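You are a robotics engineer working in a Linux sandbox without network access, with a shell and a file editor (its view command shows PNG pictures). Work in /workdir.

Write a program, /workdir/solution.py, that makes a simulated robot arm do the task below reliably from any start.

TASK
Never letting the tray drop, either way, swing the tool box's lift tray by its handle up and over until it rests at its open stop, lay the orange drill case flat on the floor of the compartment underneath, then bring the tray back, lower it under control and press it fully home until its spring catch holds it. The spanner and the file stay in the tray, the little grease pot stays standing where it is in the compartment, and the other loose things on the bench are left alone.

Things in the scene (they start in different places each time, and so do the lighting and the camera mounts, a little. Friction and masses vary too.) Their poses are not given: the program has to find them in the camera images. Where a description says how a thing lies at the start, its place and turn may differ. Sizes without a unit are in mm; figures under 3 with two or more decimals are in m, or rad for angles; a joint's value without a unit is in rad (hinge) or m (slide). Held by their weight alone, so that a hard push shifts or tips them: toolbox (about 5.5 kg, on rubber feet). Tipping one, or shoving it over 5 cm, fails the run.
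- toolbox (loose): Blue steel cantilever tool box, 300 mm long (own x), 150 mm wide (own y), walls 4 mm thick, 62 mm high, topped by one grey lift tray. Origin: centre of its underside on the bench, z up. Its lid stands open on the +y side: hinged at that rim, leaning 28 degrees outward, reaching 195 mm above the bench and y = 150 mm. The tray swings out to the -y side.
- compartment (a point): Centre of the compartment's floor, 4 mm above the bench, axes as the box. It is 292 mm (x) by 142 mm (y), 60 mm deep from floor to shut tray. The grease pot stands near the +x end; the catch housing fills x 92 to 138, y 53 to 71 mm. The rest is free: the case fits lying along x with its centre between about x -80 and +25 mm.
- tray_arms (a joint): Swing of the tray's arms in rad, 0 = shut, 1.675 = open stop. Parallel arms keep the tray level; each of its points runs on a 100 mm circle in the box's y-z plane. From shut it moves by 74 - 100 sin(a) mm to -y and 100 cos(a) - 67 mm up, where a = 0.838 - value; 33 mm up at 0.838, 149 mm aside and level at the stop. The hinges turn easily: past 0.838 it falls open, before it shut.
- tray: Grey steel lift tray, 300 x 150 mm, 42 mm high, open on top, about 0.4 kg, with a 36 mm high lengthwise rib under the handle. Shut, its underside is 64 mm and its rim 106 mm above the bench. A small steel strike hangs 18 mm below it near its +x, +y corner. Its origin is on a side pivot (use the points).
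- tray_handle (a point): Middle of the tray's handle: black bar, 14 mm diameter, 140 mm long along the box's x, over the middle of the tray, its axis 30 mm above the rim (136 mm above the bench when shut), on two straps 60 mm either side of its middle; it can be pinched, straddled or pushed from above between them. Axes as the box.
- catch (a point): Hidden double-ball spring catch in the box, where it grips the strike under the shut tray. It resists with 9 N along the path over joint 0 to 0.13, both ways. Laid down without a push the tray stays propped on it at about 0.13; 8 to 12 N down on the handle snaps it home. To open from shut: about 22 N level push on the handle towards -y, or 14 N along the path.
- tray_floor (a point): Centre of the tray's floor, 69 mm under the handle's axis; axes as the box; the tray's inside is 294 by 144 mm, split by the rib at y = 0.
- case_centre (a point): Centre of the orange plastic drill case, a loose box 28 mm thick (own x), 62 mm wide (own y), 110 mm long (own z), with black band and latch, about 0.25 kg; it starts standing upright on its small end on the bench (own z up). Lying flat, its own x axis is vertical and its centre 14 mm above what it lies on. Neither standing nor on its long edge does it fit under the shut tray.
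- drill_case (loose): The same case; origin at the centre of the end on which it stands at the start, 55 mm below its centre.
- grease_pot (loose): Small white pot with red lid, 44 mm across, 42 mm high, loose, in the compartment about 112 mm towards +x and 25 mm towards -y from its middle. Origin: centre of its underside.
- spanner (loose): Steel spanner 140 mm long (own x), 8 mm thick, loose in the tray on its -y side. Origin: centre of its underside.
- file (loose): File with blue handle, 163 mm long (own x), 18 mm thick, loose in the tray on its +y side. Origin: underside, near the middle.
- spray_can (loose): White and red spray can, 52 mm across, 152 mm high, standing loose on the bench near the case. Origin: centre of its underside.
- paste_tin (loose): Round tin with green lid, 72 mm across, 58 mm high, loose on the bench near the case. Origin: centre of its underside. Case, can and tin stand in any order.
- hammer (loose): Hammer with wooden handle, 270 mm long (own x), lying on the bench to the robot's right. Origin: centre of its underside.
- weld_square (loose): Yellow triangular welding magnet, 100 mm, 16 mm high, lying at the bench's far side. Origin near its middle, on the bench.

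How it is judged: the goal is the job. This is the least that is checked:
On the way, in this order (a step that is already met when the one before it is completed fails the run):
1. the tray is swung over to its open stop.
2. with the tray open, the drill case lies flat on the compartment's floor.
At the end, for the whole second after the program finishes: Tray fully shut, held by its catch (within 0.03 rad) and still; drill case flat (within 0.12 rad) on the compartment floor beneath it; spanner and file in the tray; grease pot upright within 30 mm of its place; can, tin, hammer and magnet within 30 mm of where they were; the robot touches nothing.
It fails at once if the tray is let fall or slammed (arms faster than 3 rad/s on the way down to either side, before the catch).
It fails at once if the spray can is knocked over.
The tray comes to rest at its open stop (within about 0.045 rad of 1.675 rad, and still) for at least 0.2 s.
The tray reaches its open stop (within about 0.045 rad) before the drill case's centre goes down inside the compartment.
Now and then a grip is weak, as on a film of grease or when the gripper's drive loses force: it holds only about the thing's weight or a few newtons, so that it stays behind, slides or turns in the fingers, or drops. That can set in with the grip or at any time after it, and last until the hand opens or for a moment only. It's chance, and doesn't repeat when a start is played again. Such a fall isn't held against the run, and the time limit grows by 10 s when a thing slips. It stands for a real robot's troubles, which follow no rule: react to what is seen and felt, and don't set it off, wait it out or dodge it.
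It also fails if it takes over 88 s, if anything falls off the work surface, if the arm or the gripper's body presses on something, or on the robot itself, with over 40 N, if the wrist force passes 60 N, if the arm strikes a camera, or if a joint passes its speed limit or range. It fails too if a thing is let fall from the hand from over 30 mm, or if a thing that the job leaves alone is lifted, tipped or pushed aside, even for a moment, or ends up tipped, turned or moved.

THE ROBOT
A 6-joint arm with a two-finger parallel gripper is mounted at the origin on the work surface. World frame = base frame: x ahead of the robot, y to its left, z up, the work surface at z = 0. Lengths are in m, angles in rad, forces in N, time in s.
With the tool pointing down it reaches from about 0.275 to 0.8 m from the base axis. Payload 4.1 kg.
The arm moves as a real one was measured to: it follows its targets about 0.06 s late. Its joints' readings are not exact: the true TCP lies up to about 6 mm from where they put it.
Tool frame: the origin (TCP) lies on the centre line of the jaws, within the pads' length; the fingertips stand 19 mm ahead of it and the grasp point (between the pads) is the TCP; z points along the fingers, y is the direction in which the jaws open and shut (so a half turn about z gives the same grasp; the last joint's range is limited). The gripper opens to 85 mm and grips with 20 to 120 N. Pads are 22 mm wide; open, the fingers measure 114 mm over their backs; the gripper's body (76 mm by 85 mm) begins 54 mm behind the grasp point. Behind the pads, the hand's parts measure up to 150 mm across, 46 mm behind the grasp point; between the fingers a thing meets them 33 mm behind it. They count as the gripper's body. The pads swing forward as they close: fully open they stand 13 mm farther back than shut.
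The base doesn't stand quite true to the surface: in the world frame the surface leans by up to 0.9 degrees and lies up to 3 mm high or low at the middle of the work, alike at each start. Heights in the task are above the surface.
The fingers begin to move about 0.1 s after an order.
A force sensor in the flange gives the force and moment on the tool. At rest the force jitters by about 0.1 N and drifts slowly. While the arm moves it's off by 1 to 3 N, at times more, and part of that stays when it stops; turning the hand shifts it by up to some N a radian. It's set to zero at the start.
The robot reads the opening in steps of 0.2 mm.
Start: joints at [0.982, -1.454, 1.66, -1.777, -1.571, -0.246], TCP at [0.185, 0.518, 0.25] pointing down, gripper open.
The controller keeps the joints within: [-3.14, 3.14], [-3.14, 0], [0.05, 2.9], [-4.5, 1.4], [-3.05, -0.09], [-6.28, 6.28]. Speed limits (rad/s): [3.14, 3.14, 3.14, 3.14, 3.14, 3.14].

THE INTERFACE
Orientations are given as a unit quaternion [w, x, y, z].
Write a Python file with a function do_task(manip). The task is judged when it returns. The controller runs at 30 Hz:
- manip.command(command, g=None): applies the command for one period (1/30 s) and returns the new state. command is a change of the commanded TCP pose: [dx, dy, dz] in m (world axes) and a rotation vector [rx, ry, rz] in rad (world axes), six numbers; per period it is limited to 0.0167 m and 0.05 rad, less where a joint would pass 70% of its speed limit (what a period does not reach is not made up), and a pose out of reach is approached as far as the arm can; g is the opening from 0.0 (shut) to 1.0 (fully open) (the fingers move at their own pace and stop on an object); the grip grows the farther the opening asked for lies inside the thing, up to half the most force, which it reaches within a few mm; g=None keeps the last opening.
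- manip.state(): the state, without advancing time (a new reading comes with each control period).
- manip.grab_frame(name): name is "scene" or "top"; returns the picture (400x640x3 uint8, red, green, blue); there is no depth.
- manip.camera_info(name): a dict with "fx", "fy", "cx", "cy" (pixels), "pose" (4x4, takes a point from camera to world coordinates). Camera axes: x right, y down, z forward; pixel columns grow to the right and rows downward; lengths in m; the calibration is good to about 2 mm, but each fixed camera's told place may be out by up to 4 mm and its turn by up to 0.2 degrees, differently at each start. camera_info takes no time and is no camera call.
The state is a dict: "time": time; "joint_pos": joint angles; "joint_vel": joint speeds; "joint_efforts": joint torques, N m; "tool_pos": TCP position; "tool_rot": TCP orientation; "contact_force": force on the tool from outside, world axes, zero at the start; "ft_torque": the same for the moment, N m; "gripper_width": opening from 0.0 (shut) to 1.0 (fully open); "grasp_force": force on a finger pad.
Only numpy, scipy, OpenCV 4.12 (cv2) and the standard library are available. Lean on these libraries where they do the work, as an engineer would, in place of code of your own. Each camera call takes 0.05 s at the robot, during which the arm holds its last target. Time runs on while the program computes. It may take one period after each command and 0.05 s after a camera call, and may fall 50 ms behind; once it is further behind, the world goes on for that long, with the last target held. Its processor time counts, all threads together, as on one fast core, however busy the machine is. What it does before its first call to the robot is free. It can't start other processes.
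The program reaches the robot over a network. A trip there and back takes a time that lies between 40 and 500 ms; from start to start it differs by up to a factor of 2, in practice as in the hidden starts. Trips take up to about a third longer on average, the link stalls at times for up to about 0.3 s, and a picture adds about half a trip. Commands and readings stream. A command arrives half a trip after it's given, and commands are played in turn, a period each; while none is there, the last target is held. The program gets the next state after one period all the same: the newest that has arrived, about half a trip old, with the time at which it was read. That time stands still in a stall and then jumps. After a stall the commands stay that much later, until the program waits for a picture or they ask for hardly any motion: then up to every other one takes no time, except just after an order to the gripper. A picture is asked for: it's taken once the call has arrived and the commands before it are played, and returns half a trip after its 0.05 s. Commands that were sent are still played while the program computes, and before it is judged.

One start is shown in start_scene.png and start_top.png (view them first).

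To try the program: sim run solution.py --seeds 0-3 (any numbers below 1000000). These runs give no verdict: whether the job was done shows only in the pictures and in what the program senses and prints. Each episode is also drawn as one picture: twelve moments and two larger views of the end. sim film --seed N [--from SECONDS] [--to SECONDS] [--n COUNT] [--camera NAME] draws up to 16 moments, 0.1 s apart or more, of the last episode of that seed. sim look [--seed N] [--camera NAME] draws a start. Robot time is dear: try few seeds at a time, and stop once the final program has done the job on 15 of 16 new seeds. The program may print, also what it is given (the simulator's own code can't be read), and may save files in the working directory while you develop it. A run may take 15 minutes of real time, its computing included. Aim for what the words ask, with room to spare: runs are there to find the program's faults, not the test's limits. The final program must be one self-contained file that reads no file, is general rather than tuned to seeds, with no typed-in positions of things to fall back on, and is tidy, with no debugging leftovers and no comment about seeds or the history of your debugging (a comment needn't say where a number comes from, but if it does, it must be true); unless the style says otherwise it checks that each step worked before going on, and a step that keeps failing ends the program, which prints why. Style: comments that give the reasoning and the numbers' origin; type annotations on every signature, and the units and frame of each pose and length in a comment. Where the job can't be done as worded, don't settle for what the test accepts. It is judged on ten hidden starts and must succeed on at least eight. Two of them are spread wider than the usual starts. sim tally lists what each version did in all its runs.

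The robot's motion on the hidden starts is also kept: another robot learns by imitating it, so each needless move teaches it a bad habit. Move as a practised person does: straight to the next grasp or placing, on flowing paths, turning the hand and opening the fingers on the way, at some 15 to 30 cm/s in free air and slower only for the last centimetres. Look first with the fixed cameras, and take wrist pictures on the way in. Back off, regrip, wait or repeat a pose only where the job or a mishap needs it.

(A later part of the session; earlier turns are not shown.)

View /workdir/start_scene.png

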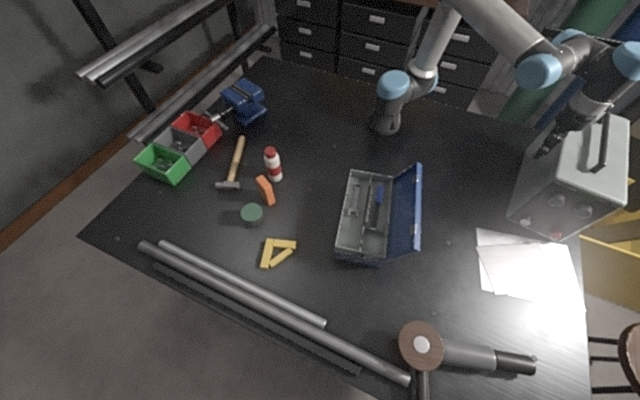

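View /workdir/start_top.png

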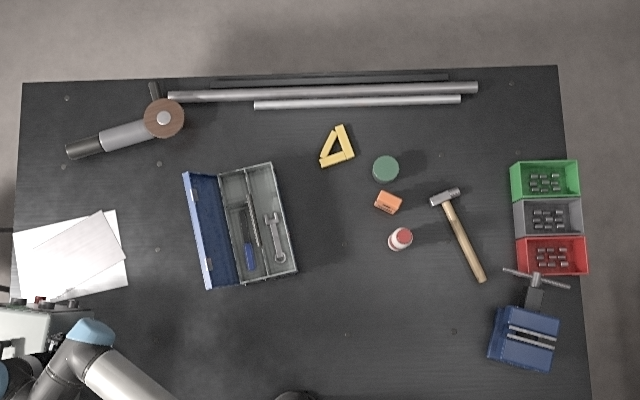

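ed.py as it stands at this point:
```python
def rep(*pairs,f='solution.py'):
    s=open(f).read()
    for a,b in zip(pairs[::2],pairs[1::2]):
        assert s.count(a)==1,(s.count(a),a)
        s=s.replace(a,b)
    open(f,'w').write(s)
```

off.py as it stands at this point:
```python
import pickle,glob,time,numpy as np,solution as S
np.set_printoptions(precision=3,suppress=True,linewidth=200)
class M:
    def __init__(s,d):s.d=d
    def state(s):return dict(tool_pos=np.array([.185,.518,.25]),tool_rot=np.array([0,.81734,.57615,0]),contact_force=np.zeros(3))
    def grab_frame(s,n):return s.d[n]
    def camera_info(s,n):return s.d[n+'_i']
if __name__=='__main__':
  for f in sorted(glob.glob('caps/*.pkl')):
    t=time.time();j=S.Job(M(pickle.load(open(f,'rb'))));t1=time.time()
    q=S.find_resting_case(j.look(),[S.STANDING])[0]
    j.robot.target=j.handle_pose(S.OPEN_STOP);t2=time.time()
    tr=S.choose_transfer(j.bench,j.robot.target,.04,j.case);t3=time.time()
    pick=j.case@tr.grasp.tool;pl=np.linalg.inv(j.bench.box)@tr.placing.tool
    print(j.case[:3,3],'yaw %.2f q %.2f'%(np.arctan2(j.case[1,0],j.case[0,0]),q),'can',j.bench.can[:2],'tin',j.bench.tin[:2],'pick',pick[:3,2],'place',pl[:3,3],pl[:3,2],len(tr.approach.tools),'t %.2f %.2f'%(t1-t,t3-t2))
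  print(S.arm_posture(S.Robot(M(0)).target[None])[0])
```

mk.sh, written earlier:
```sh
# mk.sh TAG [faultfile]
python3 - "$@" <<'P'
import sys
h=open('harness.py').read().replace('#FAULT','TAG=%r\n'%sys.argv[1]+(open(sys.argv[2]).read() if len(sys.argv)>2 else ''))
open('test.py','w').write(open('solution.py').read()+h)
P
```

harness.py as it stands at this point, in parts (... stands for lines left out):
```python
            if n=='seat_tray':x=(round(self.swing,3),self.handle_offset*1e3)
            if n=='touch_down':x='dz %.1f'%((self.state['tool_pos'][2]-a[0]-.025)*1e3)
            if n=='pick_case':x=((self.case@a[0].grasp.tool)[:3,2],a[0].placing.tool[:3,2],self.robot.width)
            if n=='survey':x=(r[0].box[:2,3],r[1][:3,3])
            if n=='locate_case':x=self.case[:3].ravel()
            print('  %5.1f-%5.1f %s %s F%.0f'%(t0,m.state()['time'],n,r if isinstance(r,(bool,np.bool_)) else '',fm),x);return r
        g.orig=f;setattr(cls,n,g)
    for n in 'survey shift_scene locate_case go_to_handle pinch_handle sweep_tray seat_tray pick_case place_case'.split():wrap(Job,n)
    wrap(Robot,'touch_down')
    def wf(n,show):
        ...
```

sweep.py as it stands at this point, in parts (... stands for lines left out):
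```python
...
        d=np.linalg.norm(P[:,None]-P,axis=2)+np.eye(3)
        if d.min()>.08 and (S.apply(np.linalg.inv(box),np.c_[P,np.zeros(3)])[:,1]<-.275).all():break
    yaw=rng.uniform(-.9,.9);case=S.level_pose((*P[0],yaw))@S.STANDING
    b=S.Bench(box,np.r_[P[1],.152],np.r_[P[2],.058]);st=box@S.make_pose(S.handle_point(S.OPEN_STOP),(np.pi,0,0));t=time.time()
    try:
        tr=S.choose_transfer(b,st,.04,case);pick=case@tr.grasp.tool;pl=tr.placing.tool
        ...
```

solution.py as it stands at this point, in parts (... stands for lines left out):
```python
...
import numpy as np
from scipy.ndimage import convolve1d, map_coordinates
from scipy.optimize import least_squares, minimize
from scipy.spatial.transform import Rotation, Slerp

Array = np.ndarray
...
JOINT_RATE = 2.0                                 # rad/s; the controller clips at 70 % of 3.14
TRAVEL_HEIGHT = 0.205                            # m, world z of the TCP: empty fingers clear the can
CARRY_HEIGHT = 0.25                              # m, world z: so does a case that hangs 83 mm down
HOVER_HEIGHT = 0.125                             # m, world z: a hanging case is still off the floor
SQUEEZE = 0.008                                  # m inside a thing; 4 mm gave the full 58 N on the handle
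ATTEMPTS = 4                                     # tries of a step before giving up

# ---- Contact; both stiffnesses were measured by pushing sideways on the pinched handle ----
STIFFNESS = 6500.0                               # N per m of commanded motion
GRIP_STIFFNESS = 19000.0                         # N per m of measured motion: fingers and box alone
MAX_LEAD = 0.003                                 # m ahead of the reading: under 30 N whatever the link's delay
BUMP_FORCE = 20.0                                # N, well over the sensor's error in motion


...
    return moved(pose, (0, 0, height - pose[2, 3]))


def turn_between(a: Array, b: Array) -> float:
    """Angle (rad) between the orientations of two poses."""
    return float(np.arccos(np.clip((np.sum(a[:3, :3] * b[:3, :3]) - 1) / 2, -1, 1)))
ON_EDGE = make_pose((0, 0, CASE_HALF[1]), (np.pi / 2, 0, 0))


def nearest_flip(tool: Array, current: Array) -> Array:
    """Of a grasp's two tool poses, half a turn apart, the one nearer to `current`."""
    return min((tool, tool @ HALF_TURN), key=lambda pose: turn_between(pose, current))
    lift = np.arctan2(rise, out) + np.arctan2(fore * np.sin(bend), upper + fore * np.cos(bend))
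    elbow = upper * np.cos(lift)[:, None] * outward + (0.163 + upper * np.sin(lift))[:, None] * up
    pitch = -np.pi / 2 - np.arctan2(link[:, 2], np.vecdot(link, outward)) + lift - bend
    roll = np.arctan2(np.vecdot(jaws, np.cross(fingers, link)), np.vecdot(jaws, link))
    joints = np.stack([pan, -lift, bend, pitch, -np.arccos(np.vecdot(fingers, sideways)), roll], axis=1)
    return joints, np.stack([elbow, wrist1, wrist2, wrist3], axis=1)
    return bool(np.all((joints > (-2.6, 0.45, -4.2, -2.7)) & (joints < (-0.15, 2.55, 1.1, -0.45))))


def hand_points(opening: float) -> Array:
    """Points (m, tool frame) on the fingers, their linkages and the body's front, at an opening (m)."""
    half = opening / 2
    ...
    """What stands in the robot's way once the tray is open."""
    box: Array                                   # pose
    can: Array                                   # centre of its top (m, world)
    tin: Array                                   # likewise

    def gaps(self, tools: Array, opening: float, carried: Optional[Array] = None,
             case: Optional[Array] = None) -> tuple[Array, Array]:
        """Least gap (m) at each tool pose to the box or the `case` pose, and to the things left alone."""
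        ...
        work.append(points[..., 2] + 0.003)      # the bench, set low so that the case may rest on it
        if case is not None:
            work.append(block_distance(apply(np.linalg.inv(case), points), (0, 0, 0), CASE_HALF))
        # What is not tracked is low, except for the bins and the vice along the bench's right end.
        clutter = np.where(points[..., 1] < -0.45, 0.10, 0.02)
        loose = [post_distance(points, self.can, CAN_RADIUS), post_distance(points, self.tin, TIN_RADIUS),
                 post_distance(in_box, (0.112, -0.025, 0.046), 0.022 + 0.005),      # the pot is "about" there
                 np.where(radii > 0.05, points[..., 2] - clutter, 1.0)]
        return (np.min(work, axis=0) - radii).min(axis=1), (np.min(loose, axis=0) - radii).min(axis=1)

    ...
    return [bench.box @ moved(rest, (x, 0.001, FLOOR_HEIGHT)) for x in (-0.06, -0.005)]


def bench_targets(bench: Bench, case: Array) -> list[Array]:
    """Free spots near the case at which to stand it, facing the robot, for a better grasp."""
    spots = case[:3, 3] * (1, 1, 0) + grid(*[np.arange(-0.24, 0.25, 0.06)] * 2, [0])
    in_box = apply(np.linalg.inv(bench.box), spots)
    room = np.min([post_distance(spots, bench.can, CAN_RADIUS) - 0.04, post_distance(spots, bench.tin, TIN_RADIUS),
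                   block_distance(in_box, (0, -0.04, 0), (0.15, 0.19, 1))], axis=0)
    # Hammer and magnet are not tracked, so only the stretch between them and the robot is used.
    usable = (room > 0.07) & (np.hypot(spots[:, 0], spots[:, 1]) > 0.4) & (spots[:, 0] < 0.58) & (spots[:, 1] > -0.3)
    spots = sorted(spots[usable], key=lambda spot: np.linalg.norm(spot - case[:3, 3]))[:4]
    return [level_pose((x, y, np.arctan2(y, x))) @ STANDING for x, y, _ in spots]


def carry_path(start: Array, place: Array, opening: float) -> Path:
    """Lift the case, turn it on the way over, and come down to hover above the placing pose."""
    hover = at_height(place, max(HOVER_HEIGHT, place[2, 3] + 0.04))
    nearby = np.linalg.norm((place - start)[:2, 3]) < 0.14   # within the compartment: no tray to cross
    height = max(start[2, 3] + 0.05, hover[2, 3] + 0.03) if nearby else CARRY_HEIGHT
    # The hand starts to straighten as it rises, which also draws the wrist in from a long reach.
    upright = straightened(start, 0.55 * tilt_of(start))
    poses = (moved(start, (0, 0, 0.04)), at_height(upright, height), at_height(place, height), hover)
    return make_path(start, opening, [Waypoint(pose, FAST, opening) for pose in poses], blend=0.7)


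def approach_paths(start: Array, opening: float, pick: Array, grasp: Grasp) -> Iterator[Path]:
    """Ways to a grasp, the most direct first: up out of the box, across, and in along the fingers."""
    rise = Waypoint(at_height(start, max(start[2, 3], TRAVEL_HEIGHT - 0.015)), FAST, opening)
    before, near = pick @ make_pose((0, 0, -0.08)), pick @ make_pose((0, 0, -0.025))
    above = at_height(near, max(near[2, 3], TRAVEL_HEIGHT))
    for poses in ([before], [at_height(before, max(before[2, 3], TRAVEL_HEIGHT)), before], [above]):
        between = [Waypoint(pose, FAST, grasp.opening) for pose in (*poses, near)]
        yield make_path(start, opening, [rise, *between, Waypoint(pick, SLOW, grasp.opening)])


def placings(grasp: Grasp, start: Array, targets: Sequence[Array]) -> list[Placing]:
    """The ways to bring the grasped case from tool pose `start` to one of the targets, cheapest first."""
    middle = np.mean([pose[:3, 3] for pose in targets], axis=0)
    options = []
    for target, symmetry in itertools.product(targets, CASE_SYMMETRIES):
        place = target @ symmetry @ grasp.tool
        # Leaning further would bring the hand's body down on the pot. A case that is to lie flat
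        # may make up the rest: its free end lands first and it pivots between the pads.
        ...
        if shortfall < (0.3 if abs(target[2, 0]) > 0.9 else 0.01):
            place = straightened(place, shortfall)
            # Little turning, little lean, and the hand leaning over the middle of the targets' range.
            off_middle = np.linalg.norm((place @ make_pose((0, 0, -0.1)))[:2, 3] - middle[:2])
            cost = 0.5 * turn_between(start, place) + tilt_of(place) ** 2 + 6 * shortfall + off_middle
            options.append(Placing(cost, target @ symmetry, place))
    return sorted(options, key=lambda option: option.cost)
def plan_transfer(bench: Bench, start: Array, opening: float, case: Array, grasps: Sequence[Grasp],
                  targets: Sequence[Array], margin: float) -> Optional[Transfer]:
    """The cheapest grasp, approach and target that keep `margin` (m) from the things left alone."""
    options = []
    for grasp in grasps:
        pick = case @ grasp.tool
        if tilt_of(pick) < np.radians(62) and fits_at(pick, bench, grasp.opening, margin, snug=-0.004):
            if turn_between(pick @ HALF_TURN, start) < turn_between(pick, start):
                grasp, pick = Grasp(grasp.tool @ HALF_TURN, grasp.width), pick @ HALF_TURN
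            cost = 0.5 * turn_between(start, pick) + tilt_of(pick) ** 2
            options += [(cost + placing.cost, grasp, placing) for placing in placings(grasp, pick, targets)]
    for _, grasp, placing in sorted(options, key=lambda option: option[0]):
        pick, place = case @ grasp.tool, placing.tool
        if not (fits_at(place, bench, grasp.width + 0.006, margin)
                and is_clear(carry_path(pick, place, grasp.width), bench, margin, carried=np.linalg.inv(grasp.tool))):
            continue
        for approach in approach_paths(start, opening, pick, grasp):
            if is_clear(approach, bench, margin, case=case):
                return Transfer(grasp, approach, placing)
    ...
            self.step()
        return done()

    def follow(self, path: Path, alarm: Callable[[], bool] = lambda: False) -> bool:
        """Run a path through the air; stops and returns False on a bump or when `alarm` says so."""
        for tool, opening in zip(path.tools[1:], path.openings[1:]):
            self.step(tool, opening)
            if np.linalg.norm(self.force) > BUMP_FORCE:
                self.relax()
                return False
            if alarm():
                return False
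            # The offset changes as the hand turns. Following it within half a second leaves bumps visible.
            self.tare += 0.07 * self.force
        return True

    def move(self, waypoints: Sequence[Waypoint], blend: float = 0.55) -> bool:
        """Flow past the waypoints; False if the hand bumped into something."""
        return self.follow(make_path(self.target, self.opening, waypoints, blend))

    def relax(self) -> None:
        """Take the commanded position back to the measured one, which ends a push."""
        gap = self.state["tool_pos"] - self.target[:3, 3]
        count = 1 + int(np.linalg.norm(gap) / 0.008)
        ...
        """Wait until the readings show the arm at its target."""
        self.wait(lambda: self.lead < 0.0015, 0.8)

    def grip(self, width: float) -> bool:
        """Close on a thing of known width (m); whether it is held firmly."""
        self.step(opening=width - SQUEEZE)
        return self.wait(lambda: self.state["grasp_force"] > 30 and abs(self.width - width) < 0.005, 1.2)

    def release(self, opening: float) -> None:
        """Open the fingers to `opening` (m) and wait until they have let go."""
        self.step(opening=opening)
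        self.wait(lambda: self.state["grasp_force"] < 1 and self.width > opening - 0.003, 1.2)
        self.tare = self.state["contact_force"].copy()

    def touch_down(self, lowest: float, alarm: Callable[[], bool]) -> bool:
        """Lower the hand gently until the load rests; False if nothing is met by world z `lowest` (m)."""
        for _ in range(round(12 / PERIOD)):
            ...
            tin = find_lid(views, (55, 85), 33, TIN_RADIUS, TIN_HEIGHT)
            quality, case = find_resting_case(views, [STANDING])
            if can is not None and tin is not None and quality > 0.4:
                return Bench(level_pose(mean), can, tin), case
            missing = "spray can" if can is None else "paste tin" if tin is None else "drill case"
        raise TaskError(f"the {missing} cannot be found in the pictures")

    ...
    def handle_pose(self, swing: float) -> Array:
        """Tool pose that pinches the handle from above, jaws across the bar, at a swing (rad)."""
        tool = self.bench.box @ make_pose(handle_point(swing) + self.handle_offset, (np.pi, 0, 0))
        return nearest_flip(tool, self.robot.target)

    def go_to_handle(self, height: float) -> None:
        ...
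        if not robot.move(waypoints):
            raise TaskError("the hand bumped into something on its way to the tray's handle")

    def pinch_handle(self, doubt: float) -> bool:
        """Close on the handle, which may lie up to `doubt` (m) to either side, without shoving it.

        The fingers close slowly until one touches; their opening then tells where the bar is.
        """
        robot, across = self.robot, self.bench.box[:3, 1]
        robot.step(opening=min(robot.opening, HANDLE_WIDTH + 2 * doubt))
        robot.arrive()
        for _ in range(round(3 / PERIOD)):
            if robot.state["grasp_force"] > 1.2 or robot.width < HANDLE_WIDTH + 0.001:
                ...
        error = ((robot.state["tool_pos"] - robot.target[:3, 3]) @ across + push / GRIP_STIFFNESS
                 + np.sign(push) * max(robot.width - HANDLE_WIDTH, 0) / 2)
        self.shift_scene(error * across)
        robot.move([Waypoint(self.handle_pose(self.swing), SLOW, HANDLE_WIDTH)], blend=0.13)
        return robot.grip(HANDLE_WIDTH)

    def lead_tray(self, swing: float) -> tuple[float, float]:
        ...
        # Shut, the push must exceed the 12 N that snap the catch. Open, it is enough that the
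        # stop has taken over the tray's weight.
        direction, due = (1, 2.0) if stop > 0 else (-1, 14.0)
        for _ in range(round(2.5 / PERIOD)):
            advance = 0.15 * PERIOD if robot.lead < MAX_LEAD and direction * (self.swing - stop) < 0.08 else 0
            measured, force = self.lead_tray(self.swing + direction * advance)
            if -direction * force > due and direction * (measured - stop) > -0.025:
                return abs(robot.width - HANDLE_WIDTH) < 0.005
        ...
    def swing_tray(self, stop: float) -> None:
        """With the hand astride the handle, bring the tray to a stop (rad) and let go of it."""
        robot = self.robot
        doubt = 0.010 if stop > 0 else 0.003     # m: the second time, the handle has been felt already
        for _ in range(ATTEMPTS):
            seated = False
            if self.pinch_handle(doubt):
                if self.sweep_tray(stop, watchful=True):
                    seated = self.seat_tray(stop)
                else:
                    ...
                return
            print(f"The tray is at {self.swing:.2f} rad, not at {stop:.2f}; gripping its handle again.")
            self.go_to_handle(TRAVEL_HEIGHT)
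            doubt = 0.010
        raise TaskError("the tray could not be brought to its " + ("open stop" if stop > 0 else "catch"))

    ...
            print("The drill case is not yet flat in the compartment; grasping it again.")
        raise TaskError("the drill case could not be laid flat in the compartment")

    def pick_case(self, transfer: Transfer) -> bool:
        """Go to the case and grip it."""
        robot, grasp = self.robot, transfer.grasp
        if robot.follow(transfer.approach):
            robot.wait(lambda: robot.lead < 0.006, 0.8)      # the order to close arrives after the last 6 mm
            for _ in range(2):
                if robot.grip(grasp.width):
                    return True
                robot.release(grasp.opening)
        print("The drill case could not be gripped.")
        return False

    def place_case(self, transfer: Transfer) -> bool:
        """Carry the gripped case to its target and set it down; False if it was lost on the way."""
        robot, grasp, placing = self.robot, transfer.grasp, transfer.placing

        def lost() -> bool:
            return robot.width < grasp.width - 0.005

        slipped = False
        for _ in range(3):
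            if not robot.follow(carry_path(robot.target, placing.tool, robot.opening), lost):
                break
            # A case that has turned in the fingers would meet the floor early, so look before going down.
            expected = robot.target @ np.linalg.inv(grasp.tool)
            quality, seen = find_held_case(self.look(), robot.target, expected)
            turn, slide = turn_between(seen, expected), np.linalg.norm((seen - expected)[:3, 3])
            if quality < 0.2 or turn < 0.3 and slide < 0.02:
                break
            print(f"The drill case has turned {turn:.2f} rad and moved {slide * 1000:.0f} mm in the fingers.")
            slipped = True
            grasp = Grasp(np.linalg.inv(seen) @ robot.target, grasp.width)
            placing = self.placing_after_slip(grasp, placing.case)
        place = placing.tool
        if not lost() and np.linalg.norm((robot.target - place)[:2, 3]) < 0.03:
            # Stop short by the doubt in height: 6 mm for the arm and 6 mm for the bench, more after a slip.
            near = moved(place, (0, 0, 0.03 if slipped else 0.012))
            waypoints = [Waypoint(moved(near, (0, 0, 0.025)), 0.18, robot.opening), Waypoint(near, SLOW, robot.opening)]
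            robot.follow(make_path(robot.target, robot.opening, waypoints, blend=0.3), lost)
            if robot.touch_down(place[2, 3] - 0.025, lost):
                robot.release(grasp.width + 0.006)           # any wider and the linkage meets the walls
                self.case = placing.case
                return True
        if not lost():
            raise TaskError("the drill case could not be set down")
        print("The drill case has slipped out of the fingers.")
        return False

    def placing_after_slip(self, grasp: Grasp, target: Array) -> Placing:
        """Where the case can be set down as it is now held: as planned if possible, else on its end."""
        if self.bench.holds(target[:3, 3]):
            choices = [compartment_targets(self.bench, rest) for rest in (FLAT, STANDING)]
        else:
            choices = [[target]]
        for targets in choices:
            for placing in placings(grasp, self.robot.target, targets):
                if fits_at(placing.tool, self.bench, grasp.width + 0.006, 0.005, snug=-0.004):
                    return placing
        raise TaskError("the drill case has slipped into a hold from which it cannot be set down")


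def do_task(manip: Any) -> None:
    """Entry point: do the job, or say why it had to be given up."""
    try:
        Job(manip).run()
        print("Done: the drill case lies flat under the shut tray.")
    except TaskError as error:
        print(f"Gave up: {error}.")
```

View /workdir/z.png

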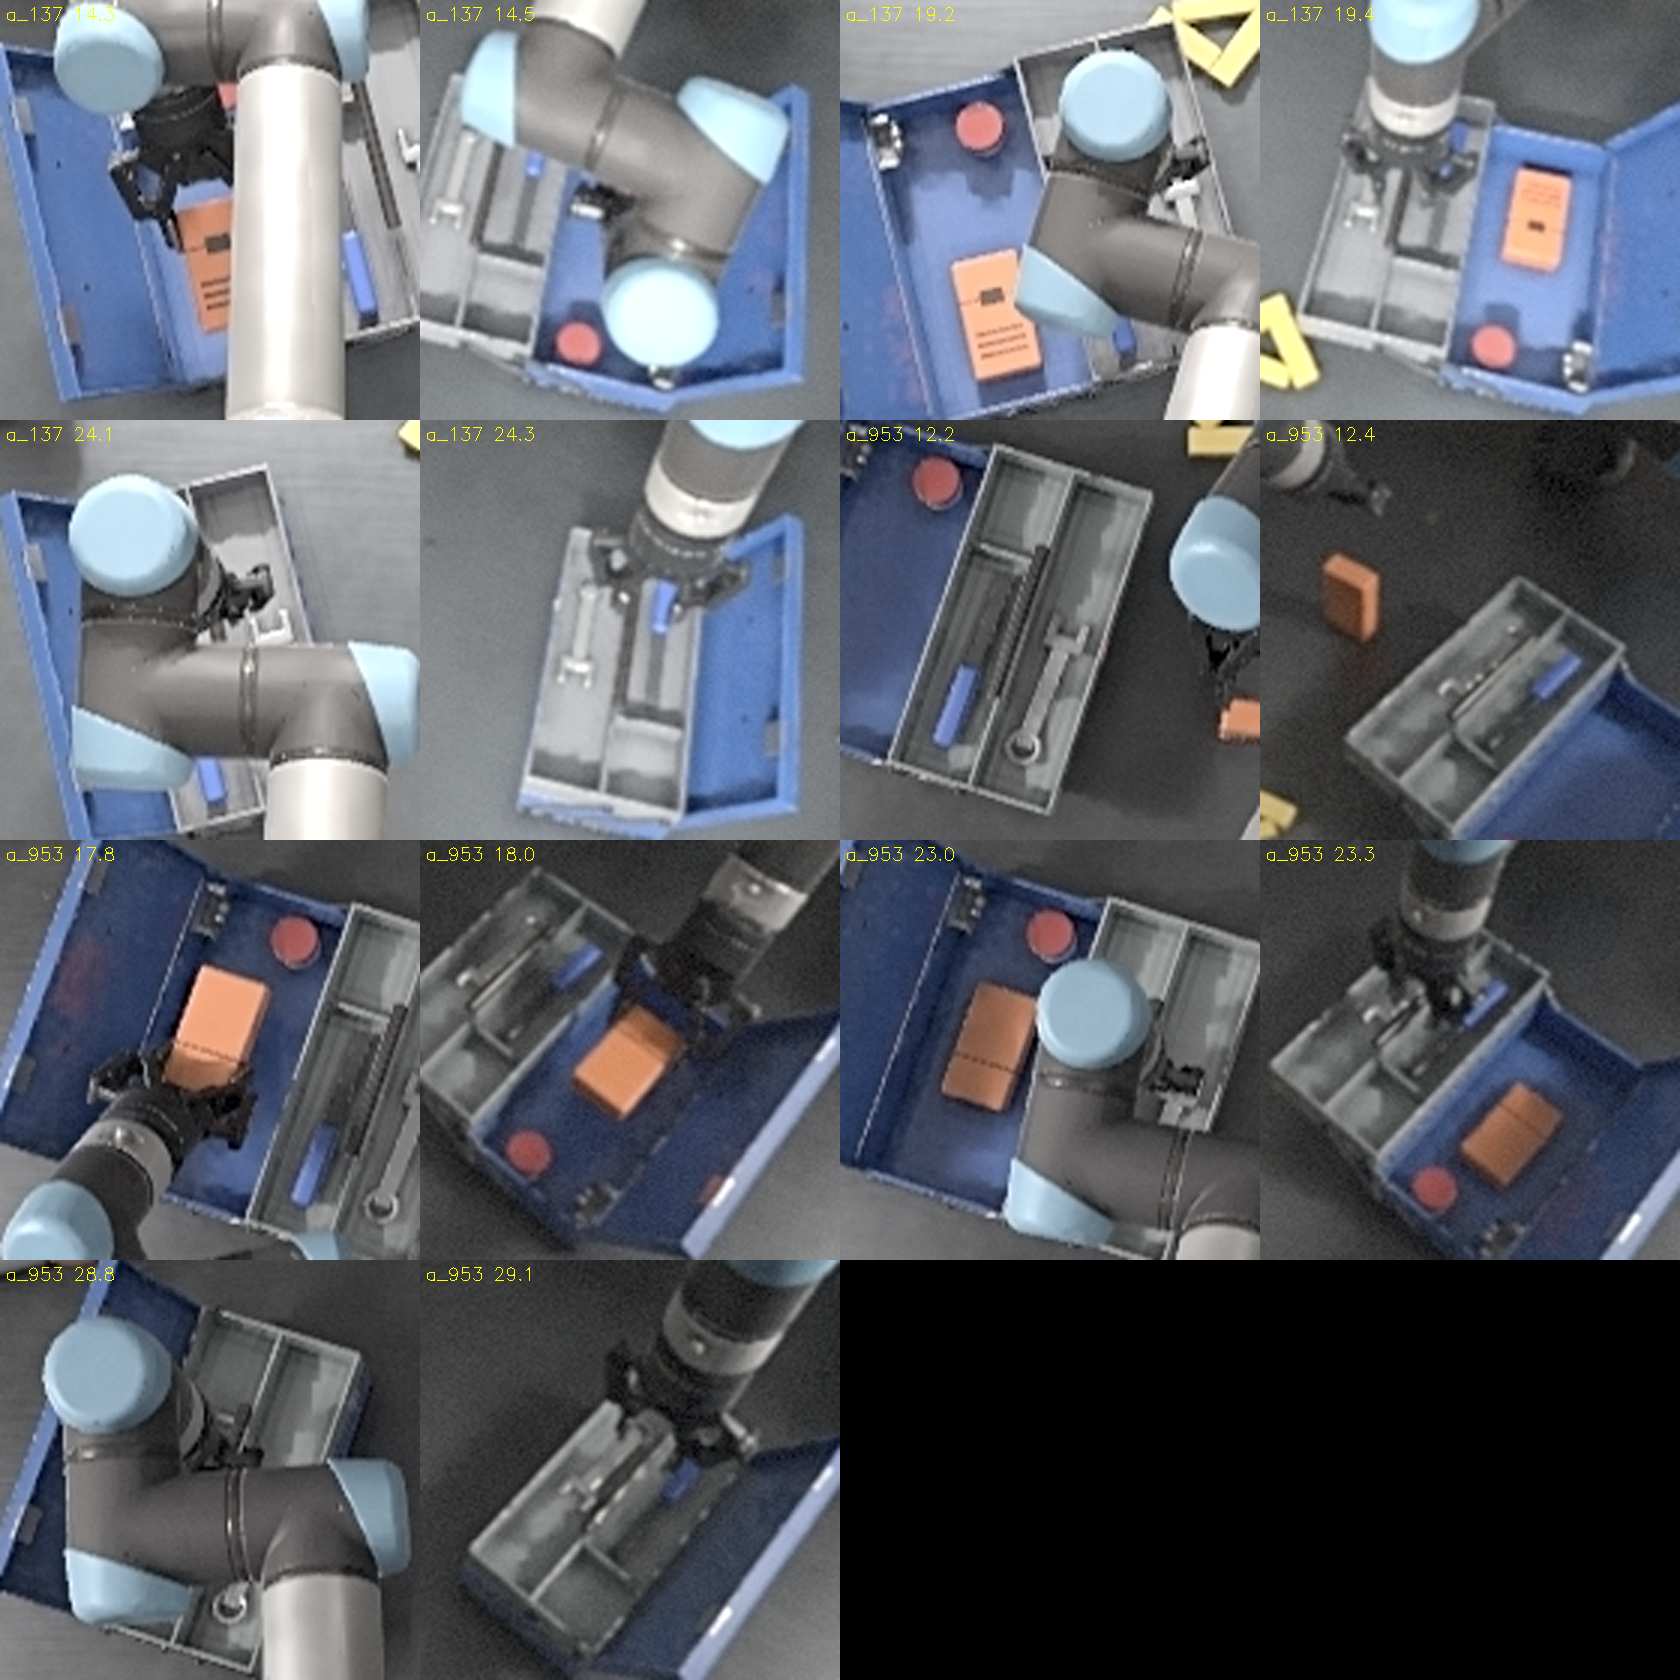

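```bash
cd /workdir; python3 - <<'E'
from ed import rep
def sec(a,b,new):
    s=open('solution.py').read();i=s.index(a);j=s.index(b,i);open('solution.py','w').write(s[:i]+new+s[j:])
rep('''HOVER_HEIGHT = 0.125                             # m, world z: a hanging case is still off the floor
''','',
'''# ---- Contact; both stiffnesses were measured by pushing sideways on the pinched handle ----
STIFFNESS = 6500.0                               # N per m of commanded motion
GRIP_STIFFNESS = 19000.0                         # N per m of measured motion: fingers and box alone
MAX_LEAD = 0.003                                 # m ahead of the reading: under 30 N whatever the link's delay
''','''# ---- Contact; both stiffnesses were measured by pushing sideways on the pinched handle ----
STIFFNESS = 6500.0                               # N per m of commanded motion
GRIP_STIFFNESS = 19000.0                         # N per m of measured motion: fingers and box alone
FIRM_GRIP = 42.0                                 # N on a pad; sound grips read 58 to 68, a slipping one 25
''',
'''def turn_between(''','''def between(a: Array, b: Array, share: float) -> Array:
    """The pose a share (0 to 1) of the way from `a` to `b`."""
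    change = np.linalg.inv(a) @ b
    return a @ make_pose(share * change[:3, 3], share * Rotation.from_matrix(change[:3, :3]).as_rotvec())


def turn_between(''')
sec('def nearest_flip','# ====','')
rep('''def hand_points(''','''def needs_flip(tool: Array, current: Array) -> bool:
    """Whether the same grasp half a turn round takes less turning of the last joint from `current`."""
    rolls = arm_posture(np.array([tool, current]))[0][:, 5]
    return bool(np.cos(rolls[0] - rolls[1]) < 0)


def hand_points(''',
'roll = np.arctan2(np.vecdot(jaws, np.cross(fingers, link)), np.vecdot(jaws, link))','roll = np.arctan2(-np.vecdot(jaws, link), np.vecdot(jaws, np.cross(fingers, link)))',
'if turn_between(pick @ HALF_TURN, start) < turn_between(pick, start):','if needs_flip(pick, start):',
'return nearest_flip(tool, self.robot.target)','return tool @ HALF_TURN if needs_flip(tool, self.robot.target) else tool',
'''    tin: Array                                   # likewise
''','''    tin: Array                                   # likewise
    clutter: Array                               # N x 3 (m, world): where the bench showed something coloured
''',
'''        # What is not tracked is low, except for the bins and the vice along the bench's right end.
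        clutter = np.where(points[..., 1] < -0.45, 0.10, 0.02)
''','''        # Away from the box, the wrist also keeps 100 mm up, over things that are not tracked.
        headroom = points[..., 2] - np.where(np.abs(in_box[..., 1]) < 0.25, 0.02, 0.10)
''','np.where(radii > 0.05, points[..., 2] - clutter, 1.0)]','np.where(radii > 0.05, headroom, 1.0)]',
'''                return Bench(level_pose(mean), can, tin), case
''','''                coloured = np.argwhere(views[0].coloured((0, 179), 70)[::4, ::4])[:, ::-1] * 4.0
                return Bench(level_pose(mean), can, tin, views[0].on_plane(coloured, 0.0)), case
''')
sec('def bench_targets','def approach_paths','''def bench_targets(bench: Bench, case: Array) -> list[Array]:
    """Free spots near the case, in easy reach, at which to stand it facing the robot for a better grasp."""
    spots = case[:3, 3] * (1, 1, 0) + grid(*[np.arange(-0.3, 0.31, 0.04)] * 2, [0])
    room = np.min([post_distance(spots, bench.can, CAN_RADIUS + 0.04), post_distance(spots, bench.tin, TIN_RADIUS),
                   block_distance(apply(np.linalg.inv(bench.box), spots), (0, -0.04, 0), (0.15, 0.19, 1)),
                   cdist(spots, bench.clutter).min(axis=1)], axis=0)
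    usable = (room > 0.065) & (np.abs(np.hypot(spots[:, 0], spots[:, 1]) - 0.52) < 0.12)
    nearest = sorted(spots[usable], key=lambda spot: np.linalg.norm(spot - case[:3, 3]))[:12:2]
    return [level_pose((x, y, np.arctan2(y, x))) @ STANDING for x, y, _ in nearest]


def carry_path(start: Array, opening: float, grasp: Grasp, placing: Placing, short: float) -> Path:
    """Lift the case, turn it on the way over, and come down until it is `short` (m) above its resting place."""
    def lowest(case: Array) -> float:
        return float(apply(case, CASE_CORNERS)[:, 2].min())

    place = placing.tool
    near = moved(place, (0, 0, short + lowest(placing.case) - lowest(place @ np.linalg.inv(grasp.tool))))
    if np.linalg.norm((place - start)[:2, 3]) < 0.14:        # no tray to cross
        height = max(start[2, 3], 0.16)
    else:
        height = CARRY_HEIGHT
    # The hand starts to straighten as it rises, which also draws the wrist in from a long reach.
    rise = [at_height(start, min(start[2, 3] + 0.04, height)),
            at_height(straightened(start, 0.55 * tilt_of(start)), height)] if start[2, 3] < height else []
    waypoints = [Waypoint(pose, FAST, opening) for pose in (*rise, at_height(place, height))]
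    waypoints += [Waypoint(moved(near, (0, 0, 0.025)), 0.2, opening), Waypoint(near, SLOW, opening)]
    return make_path(start, opening, waypoints, blend=0.6)


''')
rep('from scipy.spatial.transform','from scipy.spatial.distance import cdist\nfrom scipy.spatial.transform',
'''        if not (fits_at(place, bench, grasp.width + 0.006, margin)
                and is_clear(carry_path(pick, place, grasp.width), bench, margin, carried=np.linalg.inv(grasp.tool))):
            continue
''','''        if not fits_at(placing.tool, bench, grasp.width + RELEASE_GAP, margin):
            continue
        carry = carry_path(pick, grasp.width, grasp, placing, HEIGHT_DOUBT)
        if not is_clear(carry, bench, margin, carried=np.linalg.inv(grasp.tool)):
            continue
''',"pick, place = case @ grasp.tool, placing.tool","pick = case @ grasp.tool",
'''ATTEMPTS = 4 ''','''RELEASE_GAP = 0.006                              # m over the case's width; more, and the linkage meets the walls
HEIGHT_DOUBT = 0.010                             # m: the arm's 6 mm and the bench's 3 mm
ATTEMPTS = 4 ''',
'''    middle = np.mean([pose[:3, 3] for pose in targets], axis=0)
    options = []
    for target, symmetry in itertools.product(targets, CASE_SYMMETRIES):
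''','''    options = []
    for target, symmetry in itertools.product(targets, CASE_SYMMETRIES):
''',
'''            off_middle = np.linalg.norm((place @ make_pose((0, 0, -0.1)))[:2, 3] - middle[:2])
''','''            middle = np.mean([pose[:2, 3] for pose in targets], axis=0)
            off_middle = np.linalg.norm(apply(place, (0, 0, -0.1))[:2] - middle)
''')
sec('    def follow(','    def move(','''    def follow(self, path: Path, alarm: Callable[[], bool] = lambda: False) -> bool:
        """Run a path through the air; stops and returns False on a bump or when `alarm` says so."""
        last = len(path.tools) - 1
        for index in range(1, last + 1):
            self.step(path.tools[index], path.openings[index])
            if np.linalg.norm(self.force) > BUMP_FORCE:
                self.relax()
                return False
            if alarm():
                # Brake along the path: a jerk could shake a weakly held case loose.
                for ahead in np.cumsum([0.8, 0.6, 0.4, 0.2]):
                    passed = min(index + int(ahead), last)
                    self.step(between(path.tools[passed], path.tools[min(passed + 1, last)], ahead % 1))
                return False
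            # The offset changes as the hand turns. Following it within half a second leaves bumps visible.
            self.tare += 0.07 * self.force
        return True

''')
sec('    def grip(','    def release(','''    def grip(self, width: float) -> bool:
        """Close on a thing of known width (m), a second time if the grip feels weak; whether it is firm."""
        for attempt in range(2):
            if attempt:
                self.release(width + 0.016)
            self.step(opening=width - SQUEEZE)
            if self.wait(lambda: self.state["grasp_force"] > FIRM_GRIP and abs(self.width - width) < 0.005, 1.0):
                return True
        return False

''')
sec('    def touch_down(','# =====','''    def touch_down(self, lowest: float, push: float) -> None:
        """Lower the hand gently until it presses with `push` (N), or has reached world z `lowest` (m).

        The order leads the reading by 2 mm at most. Downwards the arm measured about 14 N/mm, so
        the force stays under 30 N however late the readings are.
        """
        for _ in range(round(12 / PERIOD)):
            if self.force[2] > push or self.state["tool_pos"][2] < lowest:
                break
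            lead = self.state["tool_pos"][2] - self.target[2, 3]
            self.step(moved(self.target, (0, 0, -np.clip(0.002 - lead, 0, 0.015 * PERIOD))))
        self.relax()


''')
rep('robot.lead < MAX_LEAD and','robot.lead < 0.0045 and',
'''        for _ in range(round(2.5 / PERIOD)):
            advance''','''        for _ in range(round(2.5 / PERIOD)):
            # Leading the reading by 4.5 mm at most keeps the push under 30 N, however late it is felt.
            advance''',
'''    def pinch_handle(self, doubt: float) -> bool:
        """Close on the handle, which may lie up to `doubt` (m) to either side, without shoving it.

        The fingers close slowly until one touches; their opening then tells where the bar is.
        """
        robot, across = self.robot, self.bench.box[:3, 1]
        robot.step(opening=min(robot.opening, HANDLE_WIDTH + 2 * doubt))
''','''    def centre_on_handle(self) -> None:
        """Centre the hand on the handle, which may lie 10 mm to either side, so that a pinch will not shove it.

        The fingers close slowly until one touches; their opening then tells where the bar is.
        """
        robot, across = self.robot, self.bench.box[:3, 1]
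        robot.step(opening=HANDLE_WIDTH + 0.020)
''','''blend=0.13)
        return robot.grip(HANDLE_WIDTH)
''','''blend=0.13)
''',
'''        doubt = 0.010 if stop > 0 else 0.003     # m: the second time, the handle has been felt already
        for _ in range(ATTEMPTS):
            seated = False
            if self.pinch_handle(doubt):
''','''        for attempt in range(ATTEMPTS):
            if stop > 0 or attempt > 0:          # otherwise the bar is just where the hand let go of it
                self.centre_on_handle()
            seated = False
            if robot.grip(HANDLE_WIDTH):
''','''            doubt = 0.010
''','')
sec('    def pick_case(','def do_task','''    def pick_case(self, transfer: Transfer) -> bool:
        """Go to the case and grip it; False, with the fingers open, if that fails."""
        robot = self.robot
        if robot.follow(transfer.approach):
            robot.wait(lambda: robot.lead < 0.006, 0.8)      # the order to close arrives after the last 6 mm
            if robot.grip(transfer.grasp.width):
                return True
        print("The drill case could not be gripped.")
        robot.release(transfer.grasp.opening)
        return False

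    def place_case(self, transfer: Transfer) -> bool:
        """Carry the gripped case to its target and set it down; False if it did not get there."""
        robot, grasp, placing = self.robot, transfer.grasp, transfer.placing
        pick, short = robot.target, HEIGHT_DOUBT
        for attempt in range(ATTEMPTS):
            arrived = self.carry_case(grasp, placing, short)
            if not arrived and self.holds_case(grasp):
                if attempt == 0 and np.linalg.norm((robot.target - pick)[:3, 3]) < 0.07:
                    print("The grip weakened as the drill case was lifted; putting it back.")
                    robot.touch_down(pick[2, 3], 5.0)
                    robot.release(grasp.opening)
                    return False
                grasp = self.inspect_hold(grasp, placing.tool)
            if not self.holds_case(grasp):
                print("The drill case has slipped out of the fingers.")
                return False
            if arrived:
                # 5 N is more than the sensor's error; it takes about 14 N to pivot a tilted case flat.
                tilted = attempt > 0 or turn_between(placing.tool, placing.case @ grasp.tool) > 0.03
                robot.touch_down(placing.tool[2, 3] - 0.02, 14.0 if tilted else 5.0)
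                robot.release(grasp.width + RELEASE_GAP)
                self.case = placing.case
                return True
            placing, short = self.placing_after_slip(grasp, placing.case), 2 * HEIGHT_DOUBT
        raise TaskError("the drill case keeps slipping in the fingers")

    def holds_case(self, grasp: Grasp) -> bool:
        """Whether the case is still between the pads; without it they close further."""
        return self.robot.width > grasp.width - 0.005

    def carry_case(self, grasp: Grasp, placing: Placing, short: float) -> bool:
        """Carry the case to `short` (m) above its place; False if it is lost or may have moved in the hand."""
        robot = self.robot
        start = robot.target[:3, 3]
        was_firm, weakened = robot.state["grasp_force"] > FIRM_GRIP, False

        def alarm() -> bool:
            nonlocal weakened
            weakened = weakened or was_firm and robot.state["grasp_force"] < FIRM_GRIP
            to_go = (robot.target - placing.tool)[:3, 3]
            just_lifted = np.linalg.norm(robot.target[:3, 3] - start) < 0.05
            # Halfway over is the worst place to stop. The last 30 mm leave the case no room to swing down.
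            descending = np.linalg.norm(to_go[:2]) < 0.02 and 0.03 < to_go[2] < 0.19
            return not self.holds_case(grasp) or weakened and (just_lifted or descending)

        return robot.follow(carry_path(robot.target, robot.opening, grasp, placing, short), alarm)

    def inspect_hold(self, grasp: Grasp, place: Array) -> Grasp:
        """Show the case to the cameras above the tool pose `place`, and measure how it sits in the hand."""
        robot = self.robot
        # With the hand leaning towards the robot, neither the forearm nor the wrist hides the case.
        upright = at_height(straightened(place, tilt_of(place)), 0.19)
        shown = max((upright @ make_pose(rotvec=(0, lean, 0)) for lean in (-0.6, 0.6)),
                    key=lambda tool: tool[:2, 2] @ tool[:2, 3])
        rise = at_height(robot.target, max(robot.target[2, 3], 0.15))
        robot.move([Waypoint(pose, 0.2, robot.opening) for pose in (rise, shown)])
        expected = robot.target @ np.linalg.inv(grasp.tool)
        quality, seen = find_held_case(self.look(), robot.target, expected)
        if quality < 0.3:
            return grasp
        print(f"The drill case has turned by {turn_between(seen, expected):.2f} rad in the fingers.")
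        tool = np.linalg.inv(seen) @ robot.target
        tool[:3, 3] -= (tool[:3, 3] @ tool[:3, 1]) * tool[:3, 1]     # the pads keep it centred between them
        return Grasp(tool, grasp.width)

    def placing_after_slip(self, grasp: Grasp, target: Array) -> Placing:
        """How to set the case down as it is now held: as planned if possible, else on its end to regrasp."""
        robot = self.robot
        choices = [[target]]
        if self.bench.holds(target[:3, 3]):
            # In a grip that is still weak the case hangs upright however the hand turns.
            rests = (FLAT, STANDING) if robot.state["grasp_force"] > FIRM_GRIP else (STANDING, FLAT)
            choices = [compartment_targets(self.bench, rest) for rest in rests]
        for targets in choices:
            for placing in placings(grasp, robot.target, targets):
                if fits_at(placing.tool, self.bench, grasp.width + RELEASE_GAP, 0.005, snug=-0.004):
                    return placing
        raise TaskError("the drill case has slipped into a hold from which it cannot be set down")


''')
rep("'survey shift_scene locate_case go_to_handle pinch_handle sweep_tray seat_tray pick_case place_case'","'survey shift_scene locate_case go_to_handle centre_on_handle sweep_tray seat_tray pick_case carry_case inspect_hold place_case'",
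"a[0]-.025","a[0]-.02","            if n=='survey'","            if n in('carry_case','sweep_tray'):x='grip min %.0f'%min([l[0]['grasp_force'] for l in L],default=0)\n            if n=='survey'",f='harness.py')
rep("np.r_[P[2],.058])","np.r_[P[2],.058],np.array([[*P[0],0],[.7,-.15,0],[.5,-.5,0]]))",f='sweep.py')
E
export OMP_NUM_THREADS=1; python3 off.py; python3 sweep.py 1; sh mk.sh b; sim run test.py --seeds 2-5
```

```text
[ 0.528 -0.258  0.056] yaw 2.96 q 0.91 can [ 0.655 -0.282] tin [ 0.547 -0.369] pick [ 0.696 -0.131 -0.706] place [-0.032  0.001  0.025] [-0.707 -0.    -0.707] 68 t 0.19 0.06
[ 0.523 -0.27   0.056] yaw 0.07 q 0.81 can [ 0.629 -0.225] tin [ 0.425 -0.229] pick [ 0.706  0.046 -0.707] place [-0.032  0.001  0.025] [-0.707 -0.    -0.707] 59 t 0.20 0.05
[ 0.596 -0.236  0.054] yaw 2.56 q 0.86 can [ 0.457 -0.215] tin [ 0.521 -0.371] pick [ 0.418 -0.273 -0.866] place [-0.032  0.001  0.025] [-0.799 -0.    -0.602] 70 t 0.21 0.35
[ 0.439 -0.165  0.055] yaw -0.10 q 0.89 can [ 0.603 -0.267] tin [ 0.505 -0.349] pick [-0.789  0.08  -0.609] place [-0.033  0.001  0.025] [ 0.609 -0.    -0.793] 63 t 0.21 0.05
[ 0.602 -0.333  0.054] yaw 3.00 q 0.87 can [ 0.526 -0.308] tin [ 0.445 -0.24 ] pick [-0.495  0.07  -0.866] place [-0.032  0.001  0.025] [-0.799 -0.    -0.602] 74 t 0.19 0.13
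[ 0.496 -0.47   0.052] yaw 2.69 q 0.83 can [ 0.658 -0.245] tin [ 0.484 -0.27 ] pick [ 0.638 -0.312 -0.704] place [-0.032  0.001  0.025] [-0.707 -0.    -0.707] 97 t 0.19 0.06
[ 0.663 -0.196  0.055] yaw 0.45 q 0.93 can [ 0.475 -0.24 ] tin [ 0.559 -0.384] pick [ 0.548  0.265 -0.794] place [-0.032  0.001  0.025] [-0.793  0.    -0.609] 70 t 0.20 0.29
[ 0.52  -0.179  0.055] yaw -0.12 q 0.88 can [ 0.604 -0.239] tin [ 0.591 -0.346] pick [ 0.702 -0.087 -0.707] place [-0.032  0.001  0.025] [-0.707 -0.    -0.707] 67 t 0.22 0.06
[[ 0.982 -1.453  1.66  -1.778 -1.571 -0.246]]
('restand', 'near', 0, 'near') [ 0.598 -0.369] -0.61 can rel [-0.052  0.087] 0.12
('restand', 'near', 0, 'far') [ 0.56  -0.407] 0.18 can rel [-0.014  0.08 ] 0.10
('restand', 'near', 0, 'near') [ 0.621 -0.403] -0.55 can rel [-0.041  0.101] 0.13
('direct', 'far', 22, 'far') 3
('direct', 'far', 30, 'far') 2
('direct', 'far', 37, 'far') 1
('direct', 'far', 38, 'far') 3
('direct', 'far', 45, 'far') 5
('direct', 'far', 45, 'near') 20
('direct', 'far', 52, 'near') 4
('direct', 'far', 60, 'near') 5
('direct', 'near', 22, 'far') 1
('direct', 'near', 23, 'far') 2
('direct', 'near', 30, 'far') 4
('direct', 'near', 38, 'far') 11
('direct', 'near', 45, 'far') 85
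('direct', 'near', 60, 'far') 1
('restand', 'near', 0, 'far') 1
('restand', 'near', 0, 'near') 2
[0.047 0.086 0.273]
seed 2: ran (25.18 s, 0.35 s of it while the program computed)
  peaks (forces smoothed over 0.04 s; joint_speed as a share of its limit): {'wrist_N': 38.24, 'joint_speed': 0.53}
  printed:
        0.0-  0.6 survey  F0 (array([0.5365, 0.216 ]), array([ 0.5956, -0.2356,  0.054 ]))
        0.6-  3.4 go_to_handle  F2 
        4.7-  4.7 shift_scene  F0 2.0203199934836316
        3.4-  4.9 centre_on_handle  F10 
        5.3-  7.4 sweep_tray True F16 grip min 58
        7.4-  7.7 seat_tray True F8 (np.float64(1.705), array([ 1.4416,  0.037 , -0.8103]))
        8.4- 11.2 pick_case True F5 (array([ 0.4173, -0.2738, -0.8665]), array([-0.7744,  0.1953, -0.6018]), 0.0606764637002342)
       11.2- 15.3 carry_case True F5 grip min 67
       15.3- 16.2 touch_down  F16 dz 13.2
       11.2- 16.5 place_case True F19 
       16.5- 18.9 go_to_handle  F3 
             refine_case q 0.80[1.8782 0.0409 3.5591]
       19.9- 22.0 sweep_tray True F10 grip min 58
       22.0- 22.2 seat_tray True F21 (np.float64(-0.035), array([ 0.1008, -0.0686,  0.2998]))
             find_swing 0.00
    Done: the drill case lies flat under the shut tray.
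    /workdir/logs/b_743.pkl
seed 3: ran (23.46 s, 0.13 s of it while the program computed)
  peaks (forces smoothed over 0.04 s; joint_speed as a share of its limit): {'wrist_N': 39.09, 'joint_speed': 0.58}
  printed:
        0.0-  0.5 survey  F0 (array([0.5309, 0.027 ]), array([ 0.5229, -0.2698,  0.0557]))
        0.5-  3.8 go_to_handle  F4 
        4.8-  4.8 shift_scene  F0 4.563748399016021
        3.8-  5.0 centre_on_handle  F11 
        5.2-  7.3 sweep_tray True F17 grip min 58
        7.3-  7.6 seat_tray True F9 (np.float64(1.705), array([ 1.0099, -0.1542, -0.4106]))
        8.0- 10.3 pick_case True F8 (array([ 0.7057,  0.0471, -0.7069]), array([-0.7062, -0.035 , -0.7071]), 0.06051422716627635)
       10.3- 13.9 carry_case True F9 grip min 67
       13.9- 14.6 touch_down  F15 dz 3.7
       10.3- 14.9 place_case True F29 
       14.9- 17.2 go_to_handle  F3 
             refine_case q 0.68[-2.9146 -1.0587  1.6906]
       18.1- 20.2 sweep_tray True F10 grip min 58
       20.2- 20.5 seat_tray True F22 (np.float64(-0.045), array([-0.0777,  0.0641,  0.7199]))
             find_swing 0.00
    Done: the drill case lies flat under the shut tray.
    /workdir/logs/b_656.pkl
seed 4: ran (27.29 s, 0.23 s of it while the program computed)
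  peaks (forces smoothed over 0.04 s; joint_speed as a share of its limit): {'wrist_N': 36.25, 'joint_speed': 0.47}
  printed:
        0.0-  0.5 survey  F0 (array([0.5628, 0.1047]), array([ 0.6023, -0.3331,  0.0542]))
        0.5-  3.6 go_to_handle  F3 
        5.2-  5.2 shift_scene  F0 3.4824177348075693
        3.6-  5.4 centre_on_handle  F5 
        5.9-  8.0 sweep_tray True F17 grip min 58
        8.0-  8.4 seat_tray True F12 (np.float64(1.715), array([ 1.6293,  0.044 , -0.7093]))
        9.0- 11.8 pick_case True F30 (array([-0.4947,  0.0722, -0.8661]), array([-0.7729,  0.2009, -0.6018]), 0.06100093676814988)
       11.8- 16.9 carry_case True F5 grip min 67
       16.9- 18.5 touch_down  F15 dz 5.2
       11.8- 18.8 place_case True F18 
       18.8- 21.2 go_to_handle  F3 
             refine_case q 0.72[-0.6731 -0.15    6.3073]
       22.0- 24.1 sweep_tray True F11 grip min 58
       24.1- 24.4 seat_tray True F21 (np.float64(-0.035), array([0.19  , 0.0696, 0.5113]))
             find_swing 0.00
    Done: the drill case lies flat under the shut tray.
    /workdir/logs/b_764.pkl
seed 5: ran (26.48 s, 0.2 s of it while the program computed)
  peaks (forces smoothed over 0.04 s; joint_speed as a share of its limit): {'wrist_N': 37.29, 'joint_speed': 0.59}
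  printed:
        0.0-  0.6 survey  F0 (array([0.4877, 0.2519]), array([ 0.4958, -0.4698,  0.0522]))
        0.6-  3.2 go_to_handle  F9 
        4.5-  4.5 shift_scene  F0 3.877566616841681
        3.2-  4.7 centre_on_handle  F10 
        5.0-  7.1 sweep_tray True F16 grip min 58
        7.1-  7.3 seat_tray True F8 (np.float64(1.705), array([ 1.1018, -0.1459, -0.6591]))
        7.8- 11.5 pick_case True F8 (array([ 0.6393, -0.3141, -0.7019]), array([-0.7012,  0.0911, -0.7071]), 0.06051422716627635)
       11.5- 17.2 carry_case True F4 grip min 69
       17.2- 17.9 touch_down  F12 dz 5.7
       11.5- 18.1 place_case True F29 
       18.1- 20.4 go_to_handle  F4 
             refine_case q 0.68[ 2.8362 -0.9317  4.4427]
       21.2- 23.3 sweep_tray True F10 grip min 58
       23.3- 23.5 seat_tray True F19 (np.float64(-0.035), array([-0.0549, -0.1138,  0.5866]))
             find_swing 0.00
    Done: the drill case lies flat under the shut tray.
    /workdir/logs/b_416.pkl
seed 2 drawn, picture: /workdir/pics/film_16_2.png
seed 3 drawn, picture: /workdir/pics/film_16_3.png
seed 4 drawn, picture: /workdir/pics/film_16_4.png
seed 5 drawn, picture: /workdir/pics/film_16_5.png
4 run
```

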